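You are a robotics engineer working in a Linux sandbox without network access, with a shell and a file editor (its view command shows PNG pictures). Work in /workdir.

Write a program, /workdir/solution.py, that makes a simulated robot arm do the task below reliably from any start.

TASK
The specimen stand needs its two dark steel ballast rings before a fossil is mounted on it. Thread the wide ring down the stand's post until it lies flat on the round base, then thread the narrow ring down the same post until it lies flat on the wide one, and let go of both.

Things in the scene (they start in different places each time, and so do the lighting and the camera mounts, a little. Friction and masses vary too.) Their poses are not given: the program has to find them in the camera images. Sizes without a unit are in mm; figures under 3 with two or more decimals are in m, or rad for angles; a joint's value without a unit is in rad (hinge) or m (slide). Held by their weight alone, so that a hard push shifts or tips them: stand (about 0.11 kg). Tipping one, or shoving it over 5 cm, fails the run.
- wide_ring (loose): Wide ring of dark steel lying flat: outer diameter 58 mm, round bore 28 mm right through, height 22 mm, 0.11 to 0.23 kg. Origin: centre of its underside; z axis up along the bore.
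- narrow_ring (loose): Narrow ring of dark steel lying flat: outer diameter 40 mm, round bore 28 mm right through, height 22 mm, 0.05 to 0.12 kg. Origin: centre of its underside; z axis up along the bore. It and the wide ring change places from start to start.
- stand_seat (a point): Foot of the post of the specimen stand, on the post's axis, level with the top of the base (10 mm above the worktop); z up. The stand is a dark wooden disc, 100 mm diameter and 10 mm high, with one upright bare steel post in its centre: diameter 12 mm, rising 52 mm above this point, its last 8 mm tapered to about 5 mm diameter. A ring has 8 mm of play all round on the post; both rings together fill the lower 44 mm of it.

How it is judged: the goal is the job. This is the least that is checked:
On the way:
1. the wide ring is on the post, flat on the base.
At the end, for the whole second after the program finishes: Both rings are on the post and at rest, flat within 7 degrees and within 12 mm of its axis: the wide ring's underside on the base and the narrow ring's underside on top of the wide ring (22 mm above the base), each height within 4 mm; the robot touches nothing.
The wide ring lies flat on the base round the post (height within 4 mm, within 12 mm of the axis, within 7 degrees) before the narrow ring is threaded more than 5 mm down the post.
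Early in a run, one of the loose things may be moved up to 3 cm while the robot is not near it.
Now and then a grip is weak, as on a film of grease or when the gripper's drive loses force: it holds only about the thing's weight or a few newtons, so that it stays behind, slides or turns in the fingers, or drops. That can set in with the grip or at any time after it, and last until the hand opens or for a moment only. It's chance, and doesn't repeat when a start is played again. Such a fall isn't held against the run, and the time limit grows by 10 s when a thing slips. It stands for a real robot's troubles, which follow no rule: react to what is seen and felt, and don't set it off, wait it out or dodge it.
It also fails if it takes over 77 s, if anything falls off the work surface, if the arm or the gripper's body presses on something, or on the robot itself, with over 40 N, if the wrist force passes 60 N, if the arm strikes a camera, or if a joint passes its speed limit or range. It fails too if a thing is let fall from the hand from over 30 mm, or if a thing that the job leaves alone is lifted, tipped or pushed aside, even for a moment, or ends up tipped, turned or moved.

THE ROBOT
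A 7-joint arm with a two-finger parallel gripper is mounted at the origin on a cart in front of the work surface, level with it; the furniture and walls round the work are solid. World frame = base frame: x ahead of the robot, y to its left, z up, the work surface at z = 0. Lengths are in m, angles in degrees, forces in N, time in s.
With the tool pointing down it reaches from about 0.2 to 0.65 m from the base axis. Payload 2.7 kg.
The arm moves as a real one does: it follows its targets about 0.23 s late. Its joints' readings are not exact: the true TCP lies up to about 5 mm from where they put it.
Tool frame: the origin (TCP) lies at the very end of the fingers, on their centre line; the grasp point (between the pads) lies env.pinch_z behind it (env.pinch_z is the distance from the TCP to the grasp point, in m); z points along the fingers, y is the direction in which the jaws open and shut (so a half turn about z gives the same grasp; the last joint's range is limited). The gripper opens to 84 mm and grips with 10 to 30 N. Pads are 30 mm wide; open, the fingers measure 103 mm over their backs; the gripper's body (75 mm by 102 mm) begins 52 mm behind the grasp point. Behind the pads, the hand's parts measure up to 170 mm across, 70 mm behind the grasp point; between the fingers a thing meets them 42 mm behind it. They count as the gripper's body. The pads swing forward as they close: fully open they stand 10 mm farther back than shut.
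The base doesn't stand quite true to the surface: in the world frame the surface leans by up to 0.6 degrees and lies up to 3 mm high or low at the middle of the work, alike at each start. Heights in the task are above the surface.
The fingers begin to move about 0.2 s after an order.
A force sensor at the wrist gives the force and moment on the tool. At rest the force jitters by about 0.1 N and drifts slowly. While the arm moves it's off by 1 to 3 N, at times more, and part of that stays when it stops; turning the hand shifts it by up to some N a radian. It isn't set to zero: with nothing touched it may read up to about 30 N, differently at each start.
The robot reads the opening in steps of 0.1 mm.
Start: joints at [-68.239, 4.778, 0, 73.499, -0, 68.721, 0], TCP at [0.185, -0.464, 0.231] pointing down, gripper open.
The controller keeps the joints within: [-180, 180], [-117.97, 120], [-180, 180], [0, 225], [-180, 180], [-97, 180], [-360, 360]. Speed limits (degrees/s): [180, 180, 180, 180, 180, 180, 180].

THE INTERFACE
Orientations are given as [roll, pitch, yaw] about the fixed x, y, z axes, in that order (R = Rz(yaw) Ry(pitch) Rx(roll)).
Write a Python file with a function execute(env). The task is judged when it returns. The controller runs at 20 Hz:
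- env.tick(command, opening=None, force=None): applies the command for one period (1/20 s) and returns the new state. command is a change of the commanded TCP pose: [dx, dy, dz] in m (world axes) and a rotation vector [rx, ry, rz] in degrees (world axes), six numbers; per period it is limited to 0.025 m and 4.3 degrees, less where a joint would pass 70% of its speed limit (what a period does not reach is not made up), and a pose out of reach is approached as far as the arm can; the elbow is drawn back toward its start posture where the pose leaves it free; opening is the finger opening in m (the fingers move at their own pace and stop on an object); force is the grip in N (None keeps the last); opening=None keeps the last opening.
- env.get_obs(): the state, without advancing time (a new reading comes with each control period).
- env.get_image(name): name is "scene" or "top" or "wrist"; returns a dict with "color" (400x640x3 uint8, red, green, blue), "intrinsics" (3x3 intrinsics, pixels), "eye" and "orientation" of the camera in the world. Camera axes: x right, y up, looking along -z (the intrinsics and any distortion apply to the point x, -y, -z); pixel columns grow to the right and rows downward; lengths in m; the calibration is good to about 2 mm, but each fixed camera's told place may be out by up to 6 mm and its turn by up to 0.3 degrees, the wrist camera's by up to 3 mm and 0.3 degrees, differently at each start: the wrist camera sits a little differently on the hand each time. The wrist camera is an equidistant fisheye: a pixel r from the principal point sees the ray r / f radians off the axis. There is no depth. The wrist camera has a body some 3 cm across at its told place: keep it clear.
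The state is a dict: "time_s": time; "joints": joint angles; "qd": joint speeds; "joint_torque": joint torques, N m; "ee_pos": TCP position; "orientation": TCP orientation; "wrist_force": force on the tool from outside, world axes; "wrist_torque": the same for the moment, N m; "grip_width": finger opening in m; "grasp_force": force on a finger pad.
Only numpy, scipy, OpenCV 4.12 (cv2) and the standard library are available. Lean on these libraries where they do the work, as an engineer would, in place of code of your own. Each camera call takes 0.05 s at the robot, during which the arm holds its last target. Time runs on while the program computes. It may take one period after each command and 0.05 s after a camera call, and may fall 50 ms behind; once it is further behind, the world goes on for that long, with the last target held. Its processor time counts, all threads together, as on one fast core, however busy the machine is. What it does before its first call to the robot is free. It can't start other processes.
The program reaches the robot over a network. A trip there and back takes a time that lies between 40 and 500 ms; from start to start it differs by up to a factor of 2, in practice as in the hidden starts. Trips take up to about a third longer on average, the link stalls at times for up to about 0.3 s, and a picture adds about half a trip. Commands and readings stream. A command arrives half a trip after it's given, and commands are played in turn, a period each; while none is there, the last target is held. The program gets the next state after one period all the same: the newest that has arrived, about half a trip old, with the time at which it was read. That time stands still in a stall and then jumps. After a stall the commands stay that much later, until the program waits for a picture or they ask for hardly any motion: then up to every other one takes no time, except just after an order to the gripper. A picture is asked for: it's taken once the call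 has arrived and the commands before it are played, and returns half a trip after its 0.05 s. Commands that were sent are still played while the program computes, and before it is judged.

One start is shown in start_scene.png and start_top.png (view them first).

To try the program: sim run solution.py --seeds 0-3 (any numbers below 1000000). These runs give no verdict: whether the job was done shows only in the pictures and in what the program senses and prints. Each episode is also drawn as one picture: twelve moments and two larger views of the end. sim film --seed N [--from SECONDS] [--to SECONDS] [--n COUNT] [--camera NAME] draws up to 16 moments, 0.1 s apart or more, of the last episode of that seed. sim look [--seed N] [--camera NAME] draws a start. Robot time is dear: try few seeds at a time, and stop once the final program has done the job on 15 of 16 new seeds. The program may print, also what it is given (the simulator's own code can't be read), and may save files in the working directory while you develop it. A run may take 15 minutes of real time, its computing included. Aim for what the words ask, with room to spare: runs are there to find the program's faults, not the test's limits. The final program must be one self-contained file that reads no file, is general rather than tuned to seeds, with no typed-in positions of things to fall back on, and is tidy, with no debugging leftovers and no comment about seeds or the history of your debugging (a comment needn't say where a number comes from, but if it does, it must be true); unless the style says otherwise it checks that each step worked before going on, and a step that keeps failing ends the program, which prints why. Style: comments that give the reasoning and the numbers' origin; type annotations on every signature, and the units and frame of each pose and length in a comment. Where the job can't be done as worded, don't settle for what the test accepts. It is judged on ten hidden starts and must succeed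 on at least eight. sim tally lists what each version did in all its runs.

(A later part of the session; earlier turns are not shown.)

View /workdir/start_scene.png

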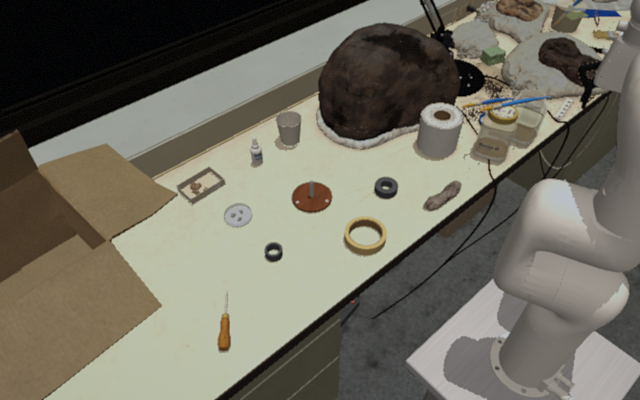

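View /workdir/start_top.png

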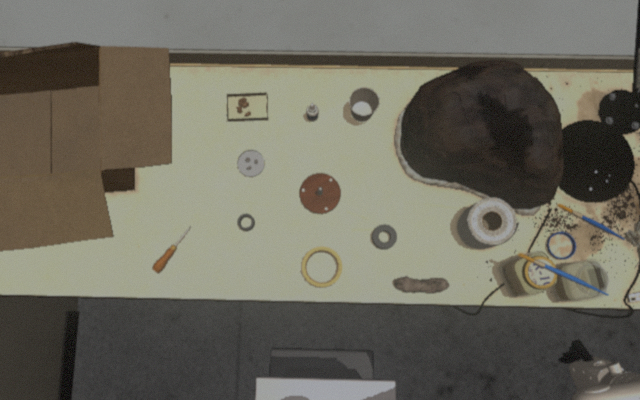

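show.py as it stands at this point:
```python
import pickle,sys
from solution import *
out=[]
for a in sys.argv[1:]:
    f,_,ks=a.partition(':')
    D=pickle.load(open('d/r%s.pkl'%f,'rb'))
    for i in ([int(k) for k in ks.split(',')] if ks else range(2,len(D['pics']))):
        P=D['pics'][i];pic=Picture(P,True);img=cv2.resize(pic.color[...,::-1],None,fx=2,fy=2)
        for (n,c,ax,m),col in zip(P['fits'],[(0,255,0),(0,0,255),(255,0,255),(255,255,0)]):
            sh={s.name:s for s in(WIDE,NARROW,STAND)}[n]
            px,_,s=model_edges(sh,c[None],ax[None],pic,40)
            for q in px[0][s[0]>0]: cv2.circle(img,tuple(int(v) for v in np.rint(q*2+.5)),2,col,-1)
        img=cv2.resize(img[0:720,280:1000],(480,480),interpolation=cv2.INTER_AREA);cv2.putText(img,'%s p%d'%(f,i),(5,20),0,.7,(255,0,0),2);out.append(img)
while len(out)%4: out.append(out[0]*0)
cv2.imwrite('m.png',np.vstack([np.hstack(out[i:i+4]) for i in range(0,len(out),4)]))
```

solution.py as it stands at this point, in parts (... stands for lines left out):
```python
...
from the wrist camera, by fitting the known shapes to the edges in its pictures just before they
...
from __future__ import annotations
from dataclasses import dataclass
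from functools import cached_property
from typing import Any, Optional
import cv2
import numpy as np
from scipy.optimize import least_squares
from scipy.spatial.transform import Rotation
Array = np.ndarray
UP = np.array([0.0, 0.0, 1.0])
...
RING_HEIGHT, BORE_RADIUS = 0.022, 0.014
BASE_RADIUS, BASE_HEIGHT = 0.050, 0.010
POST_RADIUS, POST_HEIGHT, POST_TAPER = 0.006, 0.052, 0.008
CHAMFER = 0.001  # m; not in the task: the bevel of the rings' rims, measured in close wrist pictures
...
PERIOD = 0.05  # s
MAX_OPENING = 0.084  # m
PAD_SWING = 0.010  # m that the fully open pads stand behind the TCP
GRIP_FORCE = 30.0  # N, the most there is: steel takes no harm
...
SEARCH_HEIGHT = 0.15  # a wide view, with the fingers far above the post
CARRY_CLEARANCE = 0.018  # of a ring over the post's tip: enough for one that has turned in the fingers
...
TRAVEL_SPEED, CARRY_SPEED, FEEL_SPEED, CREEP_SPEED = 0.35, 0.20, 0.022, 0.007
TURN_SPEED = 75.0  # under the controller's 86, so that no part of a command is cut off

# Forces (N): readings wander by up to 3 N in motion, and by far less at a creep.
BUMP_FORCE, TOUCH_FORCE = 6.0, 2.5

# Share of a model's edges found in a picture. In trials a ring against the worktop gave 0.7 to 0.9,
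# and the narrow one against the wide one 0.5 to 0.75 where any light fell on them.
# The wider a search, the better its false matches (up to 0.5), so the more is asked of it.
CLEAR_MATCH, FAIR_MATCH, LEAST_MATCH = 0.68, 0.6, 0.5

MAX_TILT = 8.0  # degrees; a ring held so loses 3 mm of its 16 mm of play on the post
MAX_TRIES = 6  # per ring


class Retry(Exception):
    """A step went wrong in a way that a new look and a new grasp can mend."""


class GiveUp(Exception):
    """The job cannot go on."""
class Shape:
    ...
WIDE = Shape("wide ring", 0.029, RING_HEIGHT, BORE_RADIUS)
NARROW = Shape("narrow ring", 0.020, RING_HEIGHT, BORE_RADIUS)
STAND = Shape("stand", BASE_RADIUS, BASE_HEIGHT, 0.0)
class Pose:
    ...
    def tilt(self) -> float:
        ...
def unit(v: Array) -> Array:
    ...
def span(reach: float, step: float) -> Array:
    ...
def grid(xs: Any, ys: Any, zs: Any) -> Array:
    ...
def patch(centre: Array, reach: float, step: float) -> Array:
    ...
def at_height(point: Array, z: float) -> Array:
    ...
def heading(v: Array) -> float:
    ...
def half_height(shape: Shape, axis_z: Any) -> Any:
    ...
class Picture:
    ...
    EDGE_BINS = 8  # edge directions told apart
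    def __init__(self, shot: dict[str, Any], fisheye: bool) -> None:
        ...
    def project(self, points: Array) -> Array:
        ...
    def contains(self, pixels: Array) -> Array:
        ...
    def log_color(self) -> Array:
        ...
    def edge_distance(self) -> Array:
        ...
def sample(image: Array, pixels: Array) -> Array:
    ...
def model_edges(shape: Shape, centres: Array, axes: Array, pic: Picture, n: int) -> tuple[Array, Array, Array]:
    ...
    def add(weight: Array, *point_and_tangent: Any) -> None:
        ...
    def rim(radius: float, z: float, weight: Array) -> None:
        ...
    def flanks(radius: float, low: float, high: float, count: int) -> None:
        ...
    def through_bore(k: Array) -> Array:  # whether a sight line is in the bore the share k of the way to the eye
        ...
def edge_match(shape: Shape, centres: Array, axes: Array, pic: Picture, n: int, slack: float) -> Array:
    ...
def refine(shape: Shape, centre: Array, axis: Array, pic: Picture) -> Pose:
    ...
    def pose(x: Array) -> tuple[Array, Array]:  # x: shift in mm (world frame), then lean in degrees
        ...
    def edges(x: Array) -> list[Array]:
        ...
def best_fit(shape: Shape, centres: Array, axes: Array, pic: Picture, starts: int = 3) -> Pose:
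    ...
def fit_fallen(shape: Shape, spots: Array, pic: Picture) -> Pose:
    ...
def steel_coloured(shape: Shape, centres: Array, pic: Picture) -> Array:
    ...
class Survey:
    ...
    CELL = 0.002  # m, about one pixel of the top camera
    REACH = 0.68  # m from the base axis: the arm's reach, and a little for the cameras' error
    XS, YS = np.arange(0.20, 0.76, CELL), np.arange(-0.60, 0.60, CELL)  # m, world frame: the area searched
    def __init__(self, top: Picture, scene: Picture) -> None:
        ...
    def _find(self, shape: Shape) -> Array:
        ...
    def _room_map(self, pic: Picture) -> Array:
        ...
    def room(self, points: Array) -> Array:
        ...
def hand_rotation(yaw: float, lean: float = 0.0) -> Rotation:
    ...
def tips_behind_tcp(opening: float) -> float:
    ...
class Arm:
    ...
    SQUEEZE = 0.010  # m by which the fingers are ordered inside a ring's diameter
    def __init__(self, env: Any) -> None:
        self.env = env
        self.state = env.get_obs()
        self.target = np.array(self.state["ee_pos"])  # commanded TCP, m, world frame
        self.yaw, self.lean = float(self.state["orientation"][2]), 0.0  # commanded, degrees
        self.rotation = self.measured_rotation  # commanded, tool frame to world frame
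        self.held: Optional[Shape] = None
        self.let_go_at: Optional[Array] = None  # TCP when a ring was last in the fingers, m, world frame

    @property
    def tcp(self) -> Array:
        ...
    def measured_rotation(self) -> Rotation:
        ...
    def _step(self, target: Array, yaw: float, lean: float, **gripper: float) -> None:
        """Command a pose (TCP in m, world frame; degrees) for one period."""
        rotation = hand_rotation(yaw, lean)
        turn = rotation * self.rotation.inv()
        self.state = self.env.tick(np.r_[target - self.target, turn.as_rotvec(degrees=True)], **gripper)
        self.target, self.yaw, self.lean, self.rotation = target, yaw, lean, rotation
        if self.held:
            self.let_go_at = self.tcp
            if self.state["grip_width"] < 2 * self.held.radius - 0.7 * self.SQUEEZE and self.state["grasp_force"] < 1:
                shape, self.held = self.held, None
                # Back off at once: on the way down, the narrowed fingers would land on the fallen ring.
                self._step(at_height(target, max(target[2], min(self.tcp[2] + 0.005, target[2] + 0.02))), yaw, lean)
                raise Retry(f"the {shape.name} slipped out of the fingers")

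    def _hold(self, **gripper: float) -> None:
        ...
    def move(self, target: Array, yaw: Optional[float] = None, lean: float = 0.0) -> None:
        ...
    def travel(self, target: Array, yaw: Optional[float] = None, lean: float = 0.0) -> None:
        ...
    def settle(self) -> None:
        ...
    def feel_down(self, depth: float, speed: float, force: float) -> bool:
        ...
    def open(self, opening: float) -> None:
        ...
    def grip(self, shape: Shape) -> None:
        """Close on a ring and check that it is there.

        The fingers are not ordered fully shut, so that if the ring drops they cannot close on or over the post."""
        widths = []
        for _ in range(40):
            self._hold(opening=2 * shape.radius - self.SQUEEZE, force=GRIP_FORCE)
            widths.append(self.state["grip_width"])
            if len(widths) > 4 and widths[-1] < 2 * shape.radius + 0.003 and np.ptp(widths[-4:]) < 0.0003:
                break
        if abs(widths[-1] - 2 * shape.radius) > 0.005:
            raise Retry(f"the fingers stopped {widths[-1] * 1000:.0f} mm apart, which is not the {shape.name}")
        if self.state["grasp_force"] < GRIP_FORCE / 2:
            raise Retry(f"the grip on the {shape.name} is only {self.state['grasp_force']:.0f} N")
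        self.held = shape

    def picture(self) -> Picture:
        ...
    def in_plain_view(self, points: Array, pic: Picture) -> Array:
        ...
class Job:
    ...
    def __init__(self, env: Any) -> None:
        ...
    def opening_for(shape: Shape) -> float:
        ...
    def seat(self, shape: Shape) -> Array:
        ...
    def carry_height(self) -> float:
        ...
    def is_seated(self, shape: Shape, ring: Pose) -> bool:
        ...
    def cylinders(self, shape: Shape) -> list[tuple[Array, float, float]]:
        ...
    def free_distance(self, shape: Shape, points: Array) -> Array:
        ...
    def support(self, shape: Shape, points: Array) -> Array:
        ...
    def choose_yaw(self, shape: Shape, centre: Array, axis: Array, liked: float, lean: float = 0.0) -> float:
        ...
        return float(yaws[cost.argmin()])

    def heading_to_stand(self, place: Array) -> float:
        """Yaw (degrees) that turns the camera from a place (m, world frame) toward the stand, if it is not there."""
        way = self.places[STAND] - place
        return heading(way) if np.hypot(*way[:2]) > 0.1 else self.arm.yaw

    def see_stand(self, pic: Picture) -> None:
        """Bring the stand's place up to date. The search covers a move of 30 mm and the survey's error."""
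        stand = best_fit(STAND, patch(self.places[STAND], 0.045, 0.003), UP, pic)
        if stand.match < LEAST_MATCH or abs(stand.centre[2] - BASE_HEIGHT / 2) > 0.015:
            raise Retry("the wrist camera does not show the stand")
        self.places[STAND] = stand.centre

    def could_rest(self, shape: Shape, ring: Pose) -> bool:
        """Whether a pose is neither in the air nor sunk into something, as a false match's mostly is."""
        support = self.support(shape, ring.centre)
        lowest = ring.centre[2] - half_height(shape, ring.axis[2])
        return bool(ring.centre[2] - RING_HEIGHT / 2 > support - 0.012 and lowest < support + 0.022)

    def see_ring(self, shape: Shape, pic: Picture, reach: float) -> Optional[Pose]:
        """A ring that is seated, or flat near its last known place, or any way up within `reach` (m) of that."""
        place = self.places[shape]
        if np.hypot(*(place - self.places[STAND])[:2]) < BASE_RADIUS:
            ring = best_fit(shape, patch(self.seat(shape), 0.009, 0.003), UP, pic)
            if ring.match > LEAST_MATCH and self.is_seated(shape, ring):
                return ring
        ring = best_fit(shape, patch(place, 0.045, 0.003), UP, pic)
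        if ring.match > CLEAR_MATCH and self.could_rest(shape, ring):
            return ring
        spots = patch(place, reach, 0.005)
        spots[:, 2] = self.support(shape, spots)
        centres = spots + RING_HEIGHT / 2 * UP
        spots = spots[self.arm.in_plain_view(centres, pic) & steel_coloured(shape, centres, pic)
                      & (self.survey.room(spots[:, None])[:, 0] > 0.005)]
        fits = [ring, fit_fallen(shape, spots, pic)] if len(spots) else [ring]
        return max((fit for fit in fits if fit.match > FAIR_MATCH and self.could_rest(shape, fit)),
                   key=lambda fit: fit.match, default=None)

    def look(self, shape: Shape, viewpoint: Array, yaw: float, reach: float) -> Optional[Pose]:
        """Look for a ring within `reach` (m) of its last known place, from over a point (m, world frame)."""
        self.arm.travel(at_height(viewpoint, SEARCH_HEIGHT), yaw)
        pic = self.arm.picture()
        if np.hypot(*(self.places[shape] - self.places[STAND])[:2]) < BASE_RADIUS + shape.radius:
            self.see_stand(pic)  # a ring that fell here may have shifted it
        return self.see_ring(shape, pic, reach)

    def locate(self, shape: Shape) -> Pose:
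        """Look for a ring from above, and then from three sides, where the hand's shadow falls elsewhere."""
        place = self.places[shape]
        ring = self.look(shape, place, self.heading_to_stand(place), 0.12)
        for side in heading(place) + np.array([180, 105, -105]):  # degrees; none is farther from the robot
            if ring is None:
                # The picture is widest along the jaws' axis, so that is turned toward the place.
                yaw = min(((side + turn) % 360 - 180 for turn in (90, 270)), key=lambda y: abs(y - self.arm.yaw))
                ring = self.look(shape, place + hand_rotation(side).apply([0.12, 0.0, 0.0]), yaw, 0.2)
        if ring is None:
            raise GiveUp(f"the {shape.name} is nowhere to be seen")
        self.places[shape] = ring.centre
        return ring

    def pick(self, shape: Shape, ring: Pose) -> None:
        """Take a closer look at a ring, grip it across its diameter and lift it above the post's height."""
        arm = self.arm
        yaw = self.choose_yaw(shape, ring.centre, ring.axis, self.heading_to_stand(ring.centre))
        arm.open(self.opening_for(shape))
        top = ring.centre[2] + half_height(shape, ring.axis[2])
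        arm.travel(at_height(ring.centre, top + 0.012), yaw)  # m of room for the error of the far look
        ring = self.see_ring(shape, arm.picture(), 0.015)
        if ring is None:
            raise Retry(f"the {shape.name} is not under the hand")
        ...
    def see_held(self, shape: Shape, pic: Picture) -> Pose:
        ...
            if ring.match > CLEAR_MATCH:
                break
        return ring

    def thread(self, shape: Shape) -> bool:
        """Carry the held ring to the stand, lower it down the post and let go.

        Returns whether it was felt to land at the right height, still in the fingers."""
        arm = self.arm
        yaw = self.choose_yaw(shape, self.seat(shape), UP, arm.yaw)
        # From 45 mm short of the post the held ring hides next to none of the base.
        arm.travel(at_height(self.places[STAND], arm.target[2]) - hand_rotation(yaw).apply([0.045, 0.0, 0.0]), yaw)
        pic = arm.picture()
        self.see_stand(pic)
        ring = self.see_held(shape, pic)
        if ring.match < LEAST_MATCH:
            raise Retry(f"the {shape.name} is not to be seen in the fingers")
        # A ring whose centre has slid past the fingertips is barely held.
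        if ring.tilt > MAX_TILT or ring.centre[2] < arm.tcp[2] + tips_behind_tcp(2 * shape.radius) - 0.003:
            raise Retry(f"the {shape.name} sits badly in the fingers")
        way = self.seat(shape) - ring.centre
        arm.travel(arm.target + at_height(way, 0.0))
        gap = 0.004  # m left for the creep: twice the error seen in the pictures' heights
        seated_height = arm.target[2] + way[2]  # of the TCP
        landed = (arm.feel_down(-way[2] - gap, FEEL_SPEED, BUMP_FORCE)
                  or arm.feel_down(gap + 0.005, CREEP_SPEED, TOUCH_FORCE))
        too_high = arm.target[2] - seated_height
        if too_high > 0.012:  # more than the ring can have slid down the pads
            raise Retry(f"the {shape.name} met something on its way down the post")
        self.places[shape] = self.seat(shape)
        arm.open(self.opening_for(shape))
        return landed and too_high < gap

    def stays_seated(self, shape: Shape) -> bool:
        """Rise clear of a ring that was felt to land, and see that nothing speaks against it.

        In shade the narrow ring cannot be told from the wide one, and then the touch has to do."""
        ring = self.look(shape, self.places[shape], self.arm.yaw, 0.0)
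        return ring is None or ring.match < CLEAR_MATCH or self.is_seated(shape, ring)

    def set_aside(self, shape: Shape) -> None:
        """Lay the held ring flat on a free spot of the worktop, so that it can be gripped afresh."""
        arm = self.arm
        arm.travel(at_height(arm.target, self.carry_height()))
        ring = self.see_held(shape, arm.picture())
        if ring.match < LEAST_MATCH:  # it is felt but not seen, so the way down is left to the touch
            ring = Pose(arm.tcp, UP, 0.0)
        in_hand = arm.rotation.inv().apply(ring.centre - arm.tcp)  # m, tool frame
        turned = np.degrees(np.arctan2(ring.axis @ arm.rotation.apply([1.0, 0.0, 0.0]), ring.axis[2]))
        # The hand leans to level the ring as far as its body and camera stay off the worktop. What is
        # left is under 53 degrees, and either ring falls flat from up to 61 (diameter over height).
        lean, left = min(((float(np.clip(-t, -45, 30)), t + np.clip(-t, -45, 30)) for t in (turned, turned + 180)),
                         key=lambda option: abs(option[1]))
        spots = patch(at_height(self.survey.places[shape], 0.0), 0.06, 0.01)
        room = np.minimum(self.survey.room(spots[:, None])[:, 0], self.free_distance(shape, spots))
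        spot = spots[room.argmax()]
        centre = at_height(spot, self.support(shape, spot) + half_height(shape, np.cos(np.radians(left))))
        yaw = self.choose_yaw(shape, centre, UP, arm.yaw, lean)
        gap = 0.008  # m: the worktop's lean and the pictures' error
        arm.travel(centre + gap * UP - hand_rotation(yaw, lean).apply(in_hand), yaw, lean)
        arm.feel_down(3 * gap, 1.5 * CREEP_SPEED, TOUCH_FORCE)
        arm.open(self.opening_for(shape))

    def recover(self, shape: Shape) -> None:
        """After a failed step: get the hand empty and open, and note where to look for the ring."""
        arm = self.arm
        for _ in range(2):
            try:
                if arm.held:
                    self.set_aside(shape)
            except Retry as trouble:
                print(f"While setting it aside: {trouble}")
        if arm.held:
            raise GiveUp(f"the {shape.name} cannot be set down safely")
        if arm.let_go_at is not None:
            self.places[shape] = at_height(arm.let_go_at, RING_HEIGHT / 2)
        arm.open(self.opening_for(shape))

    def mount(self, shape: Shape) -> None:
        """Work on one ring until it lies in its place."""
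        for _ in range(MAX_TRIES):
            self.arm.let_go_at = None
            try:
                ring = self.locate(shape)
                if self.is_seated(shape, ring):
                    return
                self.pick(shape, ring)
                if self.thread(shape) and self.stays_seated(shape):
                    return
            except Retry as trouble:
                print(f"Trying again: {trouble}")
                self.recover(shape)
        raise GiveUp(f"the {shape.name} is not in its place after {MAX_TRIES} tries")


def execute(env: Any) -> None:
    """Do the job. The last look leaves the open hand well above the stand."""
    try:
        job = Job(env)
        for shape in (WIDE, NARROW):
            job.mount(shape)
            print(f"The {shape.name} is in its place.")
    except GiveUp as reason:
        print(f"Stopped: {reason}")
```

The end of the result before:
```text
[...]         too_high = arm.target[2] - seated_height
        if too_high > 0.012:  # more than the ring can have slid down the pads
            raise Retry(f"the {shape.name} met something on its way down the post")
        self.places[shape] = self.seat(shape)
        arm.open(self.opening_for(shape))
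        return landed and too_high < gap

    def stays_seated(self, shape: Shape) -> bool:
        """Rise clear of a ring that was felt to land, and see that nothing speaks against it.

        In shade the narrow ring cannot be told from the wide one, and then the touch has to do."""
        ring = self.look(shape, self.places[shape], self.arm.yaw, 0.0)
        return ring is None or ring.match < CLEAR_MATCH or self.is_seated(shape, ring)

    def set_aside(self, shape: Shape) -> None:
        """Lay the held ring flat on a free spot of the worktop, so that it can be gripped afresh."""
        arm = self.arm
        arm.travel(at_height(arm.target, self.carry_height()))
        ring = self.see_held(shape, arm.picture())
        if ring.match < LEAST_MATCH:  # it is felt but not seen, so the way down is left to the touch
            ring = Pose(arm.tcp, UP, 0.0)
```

```bash
cd /workdir; python3 - <<'E'
s=open('solution.py').read()
def rep(a,b):
    global s
    assert s.count(a)==1,a
    s=s.replace(a,b)
def cut(a,b,new):
    global s
    i=s.index(a);j=s.index(b,i);s=s[:i]+new+s[j:]
cut('''        widths = []
''','''        if abs(widths[-1] - 2''','''        readings = {}  # opening by time of reading, so that a stalled link does not pass for steady fingers
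        for _ in range(40):
            self._hold(opening=2 * shape.radius - self.SQUEEZE, force=GRIP_FORCE)
            readings[self.state["time_s"]] = self.state["grip_width"]
            widths = list(readings.values())
            if len(widths) > 4 and widths[-1] < 2 * shape.radius + 0.003 and np.ptp(widths[-4:]) < 0.0003:
                break
''')
cut('    def see_stand(','    def could_rest','''    def see_stand(self, pic: Picture) -> bool:
        """Update the stand's place, if it is seen. The search covers a move of 30 mm and the survey's error."""
        stand = best_fit(STAND, patch(self.places[STAND], 0.045, 0.003), UP, pic)
        seen = stand.match > LEAST_MATCH and abs(stand.centre[2] - BASE_HEIGHT / 2) < 0.015
        if seen:
            self.places[STAND] = stand.centre
        return seen

''')
cut('    def see_ring(','    def pick(','''    def see_ring(self, shape: Shape, pic: Picture, reach: float) -> Optional[Pose]:
        """A ring that lies flat near its last known place, or is seated, or lies any way up within `reach` (m)."""
        place = self.places[shape]
        flat = best_fit(shape, patch(place, 0.045, 0.003), UP, pic)
        if flat.match > CLEAR_MATCH and self.could_rest(shape, flat):
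            return flat
        fits = [flat]
        spots = patch(place, reach, 0.005)
        spots[:, 2] = self.support(shape, spots)
        centres = spots + RING_HEIGHT / 2 * UP
        spots = spots[self.arm.in_plain_view(centres, pic) & steel_coloured(shape, centres, pic)
                      & (self.survey.room(spots[:, None])[:, 0] > 0.005)]
        if len(spots):
            fits.append(fit_fallen(shape, spots, pic))
        fits = [fit for fit in fits if fit.match > FAIR_MATCH and self.could_rest(shape, fit)]
        seated = best_fit(shape, patch(self.seat(shape), 0.009, 0.003), UP, pic)
        if seated.match > LEAST_MATCH and self.is_seated(shape, seated):
            fits.append(seated)
        return max(fits, key=lambda fit: fit.match, default=None)

    def look(self, shape: Shape, viewpoint: Array, yaw: float, reach: float) -> Optional[Pose]:
        """Look for a ring within `reach` (m) of its last known place, from over a point (m, world frame)."""
        arm = self.arm
        if arm.state["time_s"] > TIME_LIMIT + SLIP_TIME * arm.slips - 6:  # s that a look and the end may take
            arm.move(at_height(arm.target, SEARCH_HEIGHT), lean=arm.lean)
            raise GiveUp(f"no time is left to look for the {shape.name}")
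        arm.travel(at_height(viewpoint, SEARCH_HEIGHT), yaw)
        pic = arm.picture()
        if np.hypot(*(self.places[shape] - self.places[STAND])[:2]) < BASE_RADIUS + shape.radius:
            self.see_stand(pic)  # a ring that fell here may have shifted it
        return self.see_ring(shape, pic, reach)

    def locate(self, shape: Shape) -> Optional[Pose]:
        """Look for a ring from above, and then from three sides, where the hand's shadow falls elsewhere."""
        place = self.places[shape]
        ring = self.look(shape, place, self.heading_to_stand(place), 0.12)
        for side in heading(place) + np.array([180, 105, -105]):  # degrees; none is farther from the robot
            if ring is None:
                # The picture is widest along the jaws' axis, so that is turned toward the place.
                yaw = min(((side + turn) % 360 - 180 for turn in (90, 270)), key=lambda y: abs(y - self.arm.yaw))
                ring = self.look(shape, place + hand_rotation(side).apply([0.12, 0.0, 0.0]), yaw, 0.2)
        if ring:
            self.places[shape] = ring.centre
        return ring

''')
rep('''        self.see_stand(pic)
        ring = self.see_held(shape, pic)
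''','''        if not self.see_stand(pic):
            raise Retry("the wrist camera does not show the stand")
        ring = self.see_held(shape, pic)
''')
rep('''            raise Retry(f"the {shape.name} sits badly''','''            arm.slips += 1
            raise Retry(f"the {shape.name} sits badly''')
rep("gap = 0.004  # m left for the creep: twice the error seen in the pictures' heights","gap = 0.006  # m left for the creep: in trials the touch came up to 4 mm before it was expected")
rep("gap + 0.005, CREEP","gap + 0.004, CREEP")
rep('''        too_high = arm.target[2] - seated_height
        if too_high > 0.012:''','''        if arm.target[2] > seated_height + 0.012:''')
cut("        return landed and too_high","    def set_aside","        return landed\n\n")
cut("    def mount(","            except Retry as trouble:\n                print(f\"Trying",'''    def mount(self, shape: Shape) -> None:
        """Work on one ring until it is seen lying in its place."""
        landed = False
        for _ in range(MAX_TRIES):
            self.arm.let_go_at = None
            try:
                ring = self.locate(shape)
                if ring and self.is_seated(shape, ring):
                    print(f"The {shape.name} is in its place.")
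                    return
                if ring is None and landed:  # in full shade one ring cannot be told from the other
                    print(f"The {shape.name} was felt to land in its place, but cannot be made out there.")
                    return
                if ring is None:
                    raise GiveUp(f"the {shape.name} is nowhere to be seen")
                self.pick(shape, ring)
                landed = False  # for the case that the next step fails
                landed = self.thread(shape)
''')
rep('''            job.mount(shape)
            print(f"The {shape.name} is in its place.")
''','''            job.mount(shape)
''')
rep('''                landed = False  # for the case that the next step fails
''','')
rep('''                print(f"Trying again: {trouble}")
''','''                print(f"Trying again: {trouble}")
                landed = False
''')
rep('''                shape, self.held = self.held, None
''','''                shape, self.held = self.held, None
                self.slips += 1
''')
rep('''in the fingers, m, world frame
''','''in the fingers, m, world frame
        self.slips = 0
''')
rep("MAX_TRIES = 6  # per ring\n","MAX_TRIES = 6  # per ring\nTIME_LIMIT, SLIP_TIME = 77.0, 10.0  # s, from the task: for the job, and more for each slip\n")
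rep('''        """A ring that''','''        """A ring that''')
open('solution.py','w').write(s)
E
cat > t5.py <<'E'
import pickle,glob
from solution import *
np.set_printoptions(precision=2,suppress=True,linewidth=200)
# false "seated" matches: pictures in which that ring is NOT on the post
for f in sorted(glob.glob('d/r*.pkl')):
    D=pickle.load(open(f,'rb'));r=[]
    for P in D['pics'][2:]:
        F={}
        for n,c,a,m in P['fits']:
            if m>.45: F[n]=c
        if 'stand' not in F: continue
        pic=Picture(P,True);st=F['stand']
        if 'wide ring' in F and F['wide ring'][2]<.035 and np.hypot(*(F['wide ring']-st)[:2])<.015 or F.get('narrow ring',[0,0,0])[2]>.07: sh,h=NARROW,.038
        elif F.get('wide ring',[0,0,0])[2]>.07: sh,h=WIDE,.016
        else: continue
        p=best_fit(sh,patch(st+h*UP,.009,.003),UP,pic);o=p.centre-st-h*UP
        r.append('%s%.2f%s'%(sh.name[0],p.match,'*' if np.hypot(*o[:2])<.014 and abs(o[2])<.008 and p.tilt<7 else ''))
    print(f,r)
E
python3 t5.py; awk 'length>120' solution.py; python3 -m pyflakes solution.py 2>&1 | head
```

```text
d/r09318.pkl ['w0.21', 'n0.34*', 'n0.35*']
d/r14395.pkl ['w0.15*', 'n0.38*', 'n0.41*']
d/r24219.pkl ['w0.21', 'n0.37*', 'n0.35*']
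d/r33508.pkl []
d/r56787.pkl ['w0.20', 'n0.38*', 'n0.28*']
d/r58604.pkl ['n0.17*']
d/r64448.pkl ['w0.19', 'n0.36*', 'n0.33*']
d/r77637.pkl ['w0.20*', 'n0.36', 'n0.29*']
d/r84842.pkl ['w0.17*', 'n0.33', 'n0.45']
d/r86561.pkl ['w0.13', 'n0.32*', 'n0.37*']
d/r87796.pkl ['w0.20', 'n0.36', 'n0.29*']
d/r92580.pkl ['w0.20', 'n0.32', 'n0.35*']
d/r98088.pkl ['w0.19', 'n0.26*', 'n0.36']
```

```bash
cd /workdir; python3 - <<'E'
s=open('solution.py').read()
def rep(a,b):
    global s
    assert s.count(a)==1,a
    s=s.replace(a,b)
rep("        fits = [flat]\n","        fits = [flat, best_fit(shape, patch(self.seat(shape), 0.009, 0.003), UP, pic)]\n")
i=s.index("        fits = [fit for fit in fits if");j=s.index("    def look(")
s=s[:i]+'''        return max((fit for fit in fits if fit.match > FAIR_MATCH and self.could_rest(shape, fit)),
                   key=lambda fit: fit.match, default=None)

'''+s[j:]
rep('''# The wider a search, the better its false matches (up to 0.5), so the more is asked of it.
CLEAR_MATCH, FAIR_MATCH, LEAST_MATCH = 0.68, 0.6, 0.5''','''# False matches reached about 0.45.
CLEAR_MATCH = 0.68  # no need to search further
FAIR_MATCH = 0.6  # for a ring that could be anywhere
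LEAST_MATCH = 0.5  # for what is known to be there: the stand, or a ring felt in the fingers''')
rep('''                    print(f"The {shape.name} is in its place.")
''','''                    off_axis = np.hypot(*(ring.centre - self.seat(shape))[:2])
                    print(f"The {shape.name} is in its place, {off_axis * 1000:.0f} mm off the post's axis.")
''')
rep("Returns whether it was felt to land at the right height, still in the fingers.","Returns whether it was felt to land while still in the fingers.")
open('solution.py','w').write(s)
E
sim run solution.py --seeds 100-107
```

```text
seed 100: ran (38.84 s, 0.81 s of it while the program computed)
  peaks (forces smoothed over 0.04 s; joint_speed as a share of its limit): {'wrist_N': 5.53, 'joint_speed': 0.48}
  printed:
    The wide ring is in its place, 1 mm off the post's axis.
    The narrow ring is in its place, 2 mm off the post's axis.
seed 101: ran (42.6 s, 0.52 s of it while the program computed)
  peaks (forces smoothed over 0.04 s; joint_speed as a share of its limit): {'wrist_N': 6.45, 'joint_speed': 0.48}
  printed:
    The wide ring is in its place, 0 mm off the post's axis.
    The narrow ring is in its place, 1 mm off the post's axis.
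seed 102: ran (52.67 s, 1.9 s of it while the program computed)
  peaks (forces smoothed over 0.04 s; joint_speed as a share of its limit): {'wrist_N': 10.41, 'joint_speed': 0.47}
  printed:
    Trying again: the wide ring slipped out of the fingers
    The wide ring is in its place, 1 mm off the post's axis.
    The narrow ring is in its place, 1 mm off the post's axis.
seed 103: ran (42.93 s, 0.53 s of it while the program computed)
  peaks (forces smoothed over 0.04 s; joint_speed as a share of its limit): {'wrist_N': 8.48, 'joint_speed': 0.44}
  printed:
    The wide ring is in its place, 1 mm off the post's axis.
    The narrow ring is in its place, 2 mm off the post's axis.
seed 104: ran (41.95 s, 1.53 s of it while the program computed)
  peaks (forces smoothed over 0.04 s; joint_speed as a share of its limit): {'wrist_N': 7.07, 'joint_speed': 0.47}
  printed:
    The wide ring is in its place, 2 mm off the post's axis.
    The narrow ring is in its place, 5 mm off the post's axis.
seed 105: ran (45.31 s, 0.73 s of it while the program computed)
  peaks (forces smoothed over 0.04 s; joint_speed as a share of its limit): {'wrist_N': 6.14, 'joint_speed': 0.49}
  printed:
    Trying again: the grip on the wide ring is only 8 N
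    The wide ring is in its place, 1 mm off the post's axis.
    The narrow ring is in its place, 1 mm off the post's axis.
seed 106: ran (51.49 s, 1.02 s of it while the program computed)
  peaks (forces smoothed over 0.04 s; joint_speed as a share of its limit): {'wrist_N': 6.34, 'joint_speed': 0.49}
  printed:
    The wide ring is in its place, 1 mm off the post's axis.
    The narrow ring is in its place, 1 mm off the post's axis.
seed 107: ran (36.59 s, 0.74 s of it while the program computed)
  peaks (forces smoothed over 0.04 s; joint_speed as a share of its limit): {'wrist_N': 6.6, 'joint_speed': 0.48}
  printed:
    The wide ring is in its place, 1 mm off the post's axis.
    The narrow ring is in its place, 1 mm off the post's axis.
seed 100 drawn, picture: /workdir/pics/film_41_100.png
seed 101 drawn, picture: /workdir/pics/film_41_101.png
seed 102 drawn, picture: /workdir/pics/film_41_102.png
seed 103 drawn, picture: /workdir/pics/film_41_103.png
seed 104 drawn, picture: /workdir/pics/film_41_104.png
seed 105 drawn, picture: /workdir/pics/film_41_105.png
seed 106 drawn, picture: /workdir/pics/film_41_106.png
seed 107 drawn, picture: /workdir/pics/film_41_107.png
8 run
```

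```bash
cd /workdir; cat > ends.py <<'E'
import cv2,sys,numpy as np
I=[]
for f in sys.argv[1:]:
    a=cv2.imread(f);i=np.hstack([cv2.resize(a[760:1000,160:440],None,fx=1.5,fy=1.5),cv2.resize(a[450:630,900:1200],(600,360))[:,40:580]]);cv2.putText(i,f[-7:-4],(5,25),0,.8,(0,0,255),2);I.append(i)
cv2.imwrite('m.png',np.vstack([np.hstack(I[i:i+2]) for i in range(0,len(I),2)]))
E
python3 ends.py pics/film_41_10*.png
```

View /workdir/m.png

View /workdir/pics/film_41_106.png

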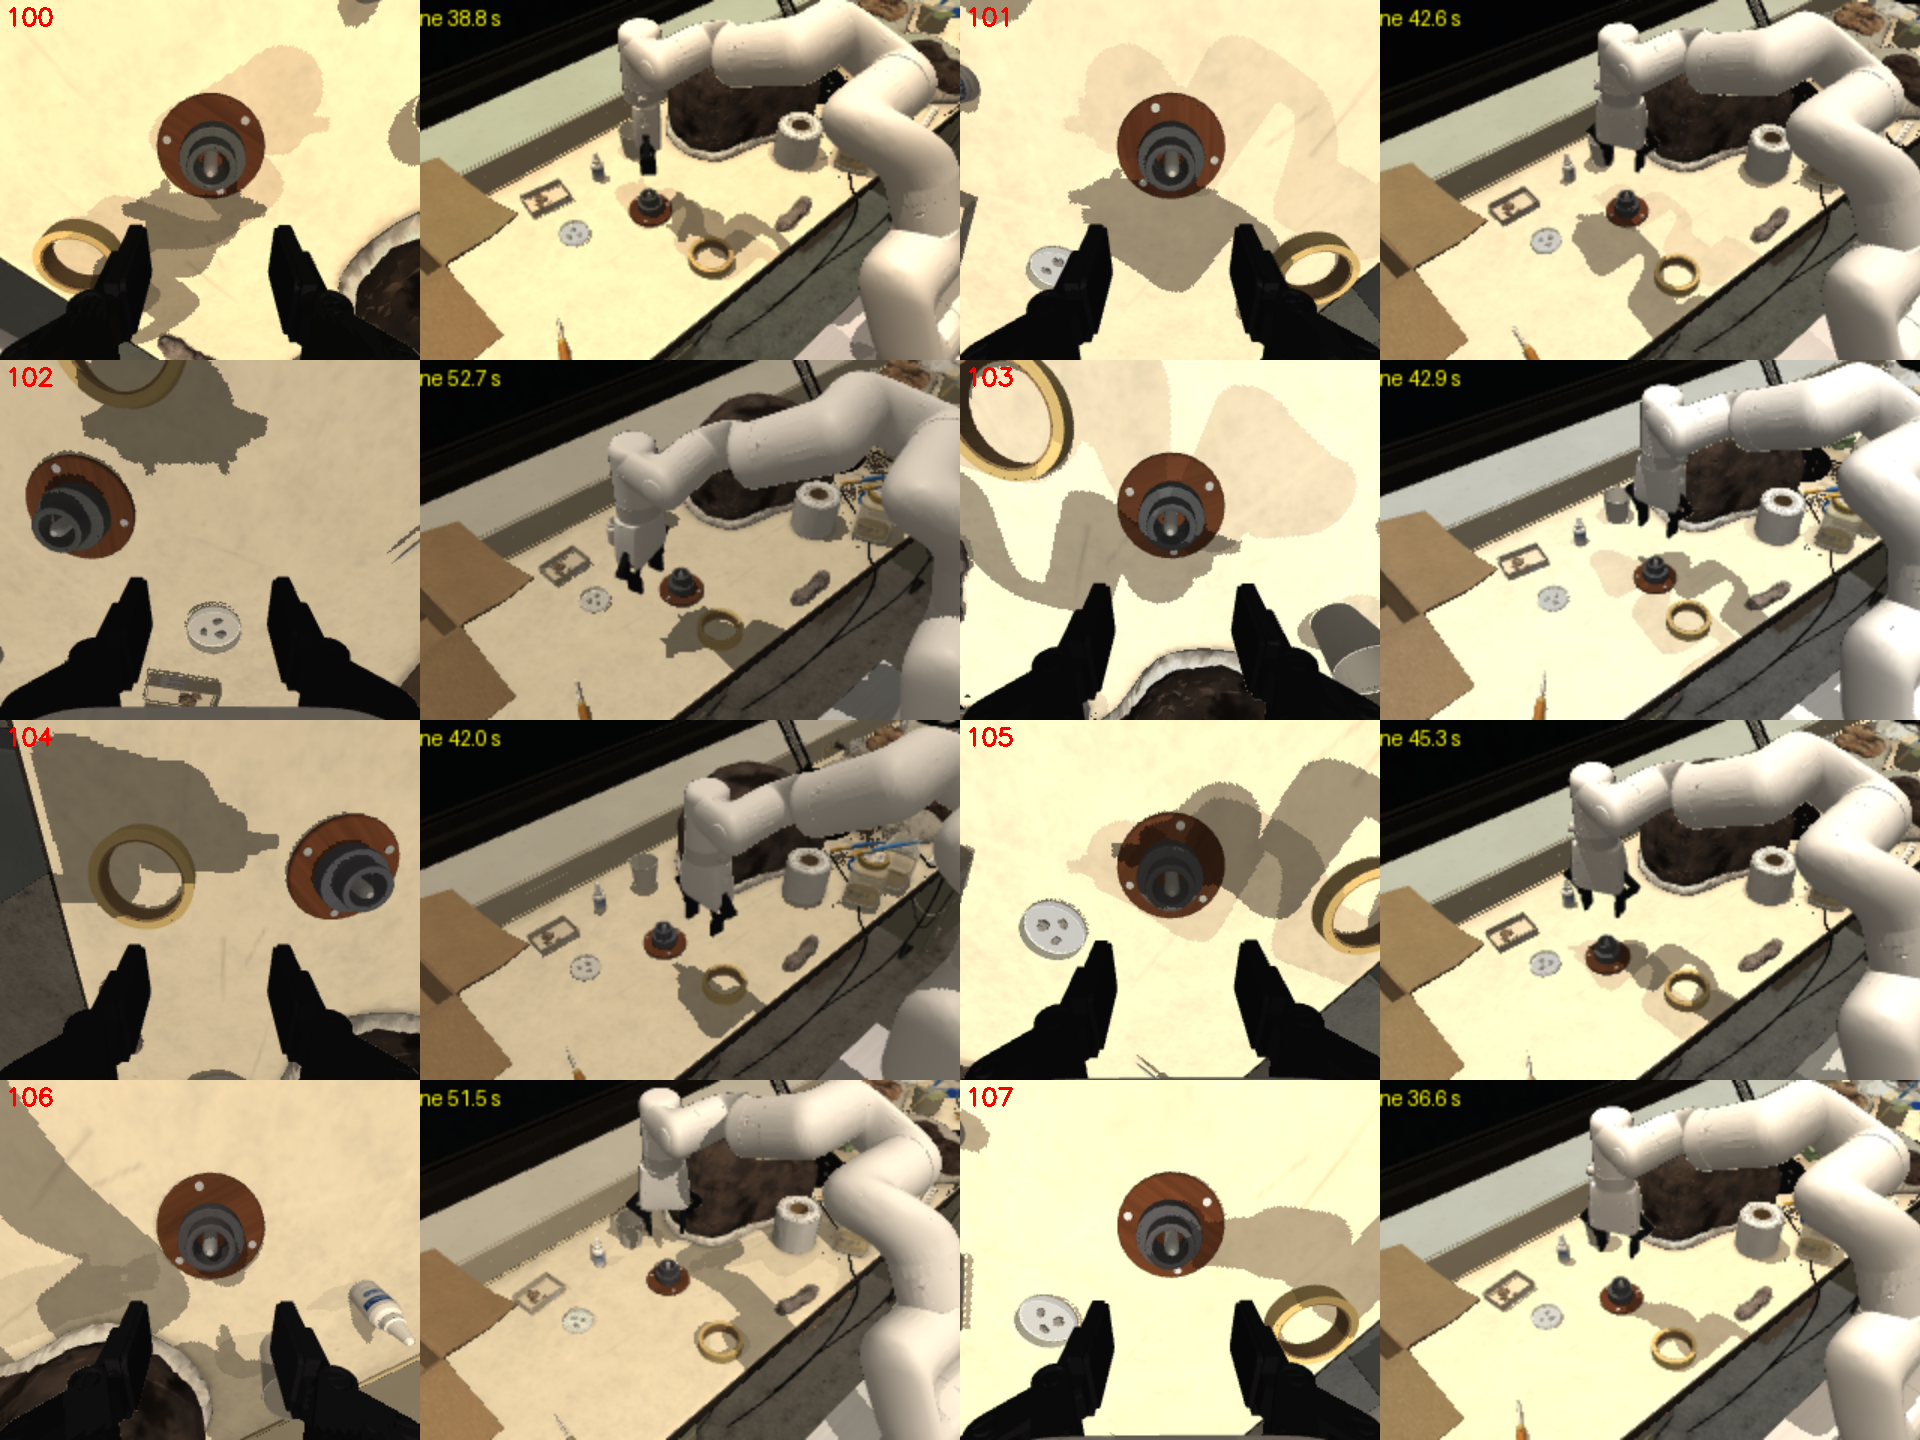

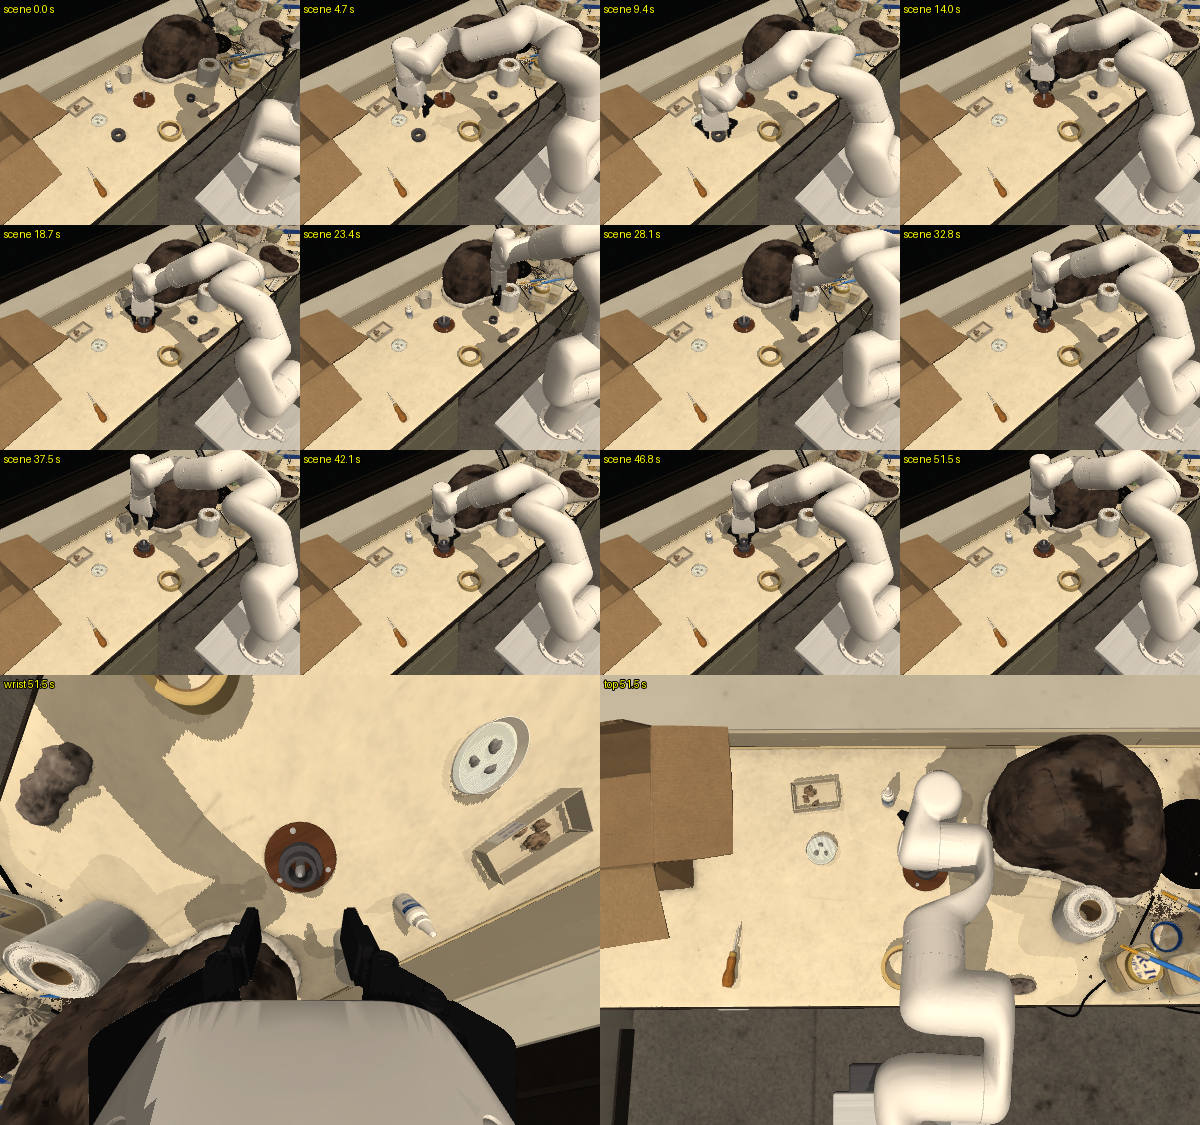

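```bash
cd /workdir; cat solution.py wrap.py > dbg.py; sim run dbg.py --seeds 106 | tee o.txt; f=$(grep -o 'r[0-9]\{5\}' o.txt | head -1 | cut -c2-); python3 show.py $f:8,9,10,11
```

View /workdir/m.png

```text
seed 106: ran (39.4 s, 1.27 s of it while the program computed)
  peaks (forces smoothed over 0.04 s; joint_speed as a share of its limit): {'wrist_N': 4.82, 'joint_speed': 0.49}
  printed:
    d/r20342.pkl
      5.0   p2 wide ring [537.5 184.2  12.1] tilt 2.1 m 0.92 tcp [536. 178. 150.] yaw -69
      7.7   p3 wide ring [536.  183.4  14.8] tilt 0.8 m 0.85 tcp [537.5 184.3  36.2] yaw -40
      9.9   feel 31.2 went 31.2 False maxF 1.0 w 78.0 gf 0.0
     13.1   p4 stand [618.6 -36.6   7.7] tilt 0.0 m 0.88 tcp [588.6  -5.5  79.3] yaw -50
     13.1   p4 wide ring [588.6  -5.6  88.9] tilt 1.2 m 0.82 tcp [588.6  -5.5  79.3] yaw -50
     17.5   feel 59.2 went 59.2 False maxF 1.1 w 57.5 gf 32.6
     18.6   feel 10.0 went 4.9 True maxF 4.2 w 57.5 gf 32.9
     20.5   p5 stand [618.3 -36.3   6.5] tilt 0.0 m 0.91 tcp [618.7 -36.7 150. ] yaw -50
     20.5   p5 wide ring [619.5 -36.9  24.1] tilt 0.6 m 0.80 tcp [618.7 -36.7 150. ] yaw -50
     20.5 The wide ring is in its place, 1 mm off the post's axis.
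     23.3   p6 narrow ring [ 474.1 -225.2    7.9] tilt 2.1 m 0.93 tcp [ 468.1 -200.   150. ] yaw 47
     25.6   p7 narrow ring [ 474.3 -223.9   12.7] tilt 1.1 m 0.82 tcp [ 474.1 -225.2   31.7] yaw 40
     27.6   feel 26.3 went 26.3 False maxF 1.3 w 60.0 gf 0.0
     31.0   p8 stand [619.8 -39.6   7.8] tilt 0.0 m 0.95 tcp [633.4 -78.5  81.1] yaw 110
     31.0   p8 narrow ring [633.4 -78.6  88.5] tilt 1.2 m 0.77 tcp [633.4 -78.5  81.1] yaw 110
     34.5   feel 36.8 went 36.8 False maxF 1.6 w 38.2 gf 31.2
     35.6   feel 10.0 went 4.9 True maxF 3.2 w 38.2 gf 31.4
     37.5   p9 stand [619.9 -40.    7. ] tilt 0.0 m 0.93 tcp [619.9 -39.6 150. ] yaw 110
     37.5   p9 narrow ring [619.7 -39.3  47.1] tilt 0.8 m 0.64 tcp [619.9 -39.6 150. ] yaw 110
     37.5   p9 narrow ring [619.7 -39.2  47.3] tilt 0.5 m 0.63 tcp [619.9 -39.6 150. ] yaw 110
     37.5   p9 narrow ring [619.7 -39.3  47. ] tilt 0.6 m 0.64 tcp [619.9 -39.6 150. ] yaw 110
     37.5 The narrow ring is in its place, 1 mm off the post's axis.
    weak []
seed 106 drawn, picture: /workdir/pics/film_42_106.png
1 run
Traceback (most recent call last):
  File "/workdir/show.py", line 8, in <module>
    P=D['pics'][i];pic=Picture(P,True);img=cv2.resize(pic.color[...,::-1],None,fx=2,fy=2)
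      ~~~~~~~~~^^^
IndexError: list index out of range
```

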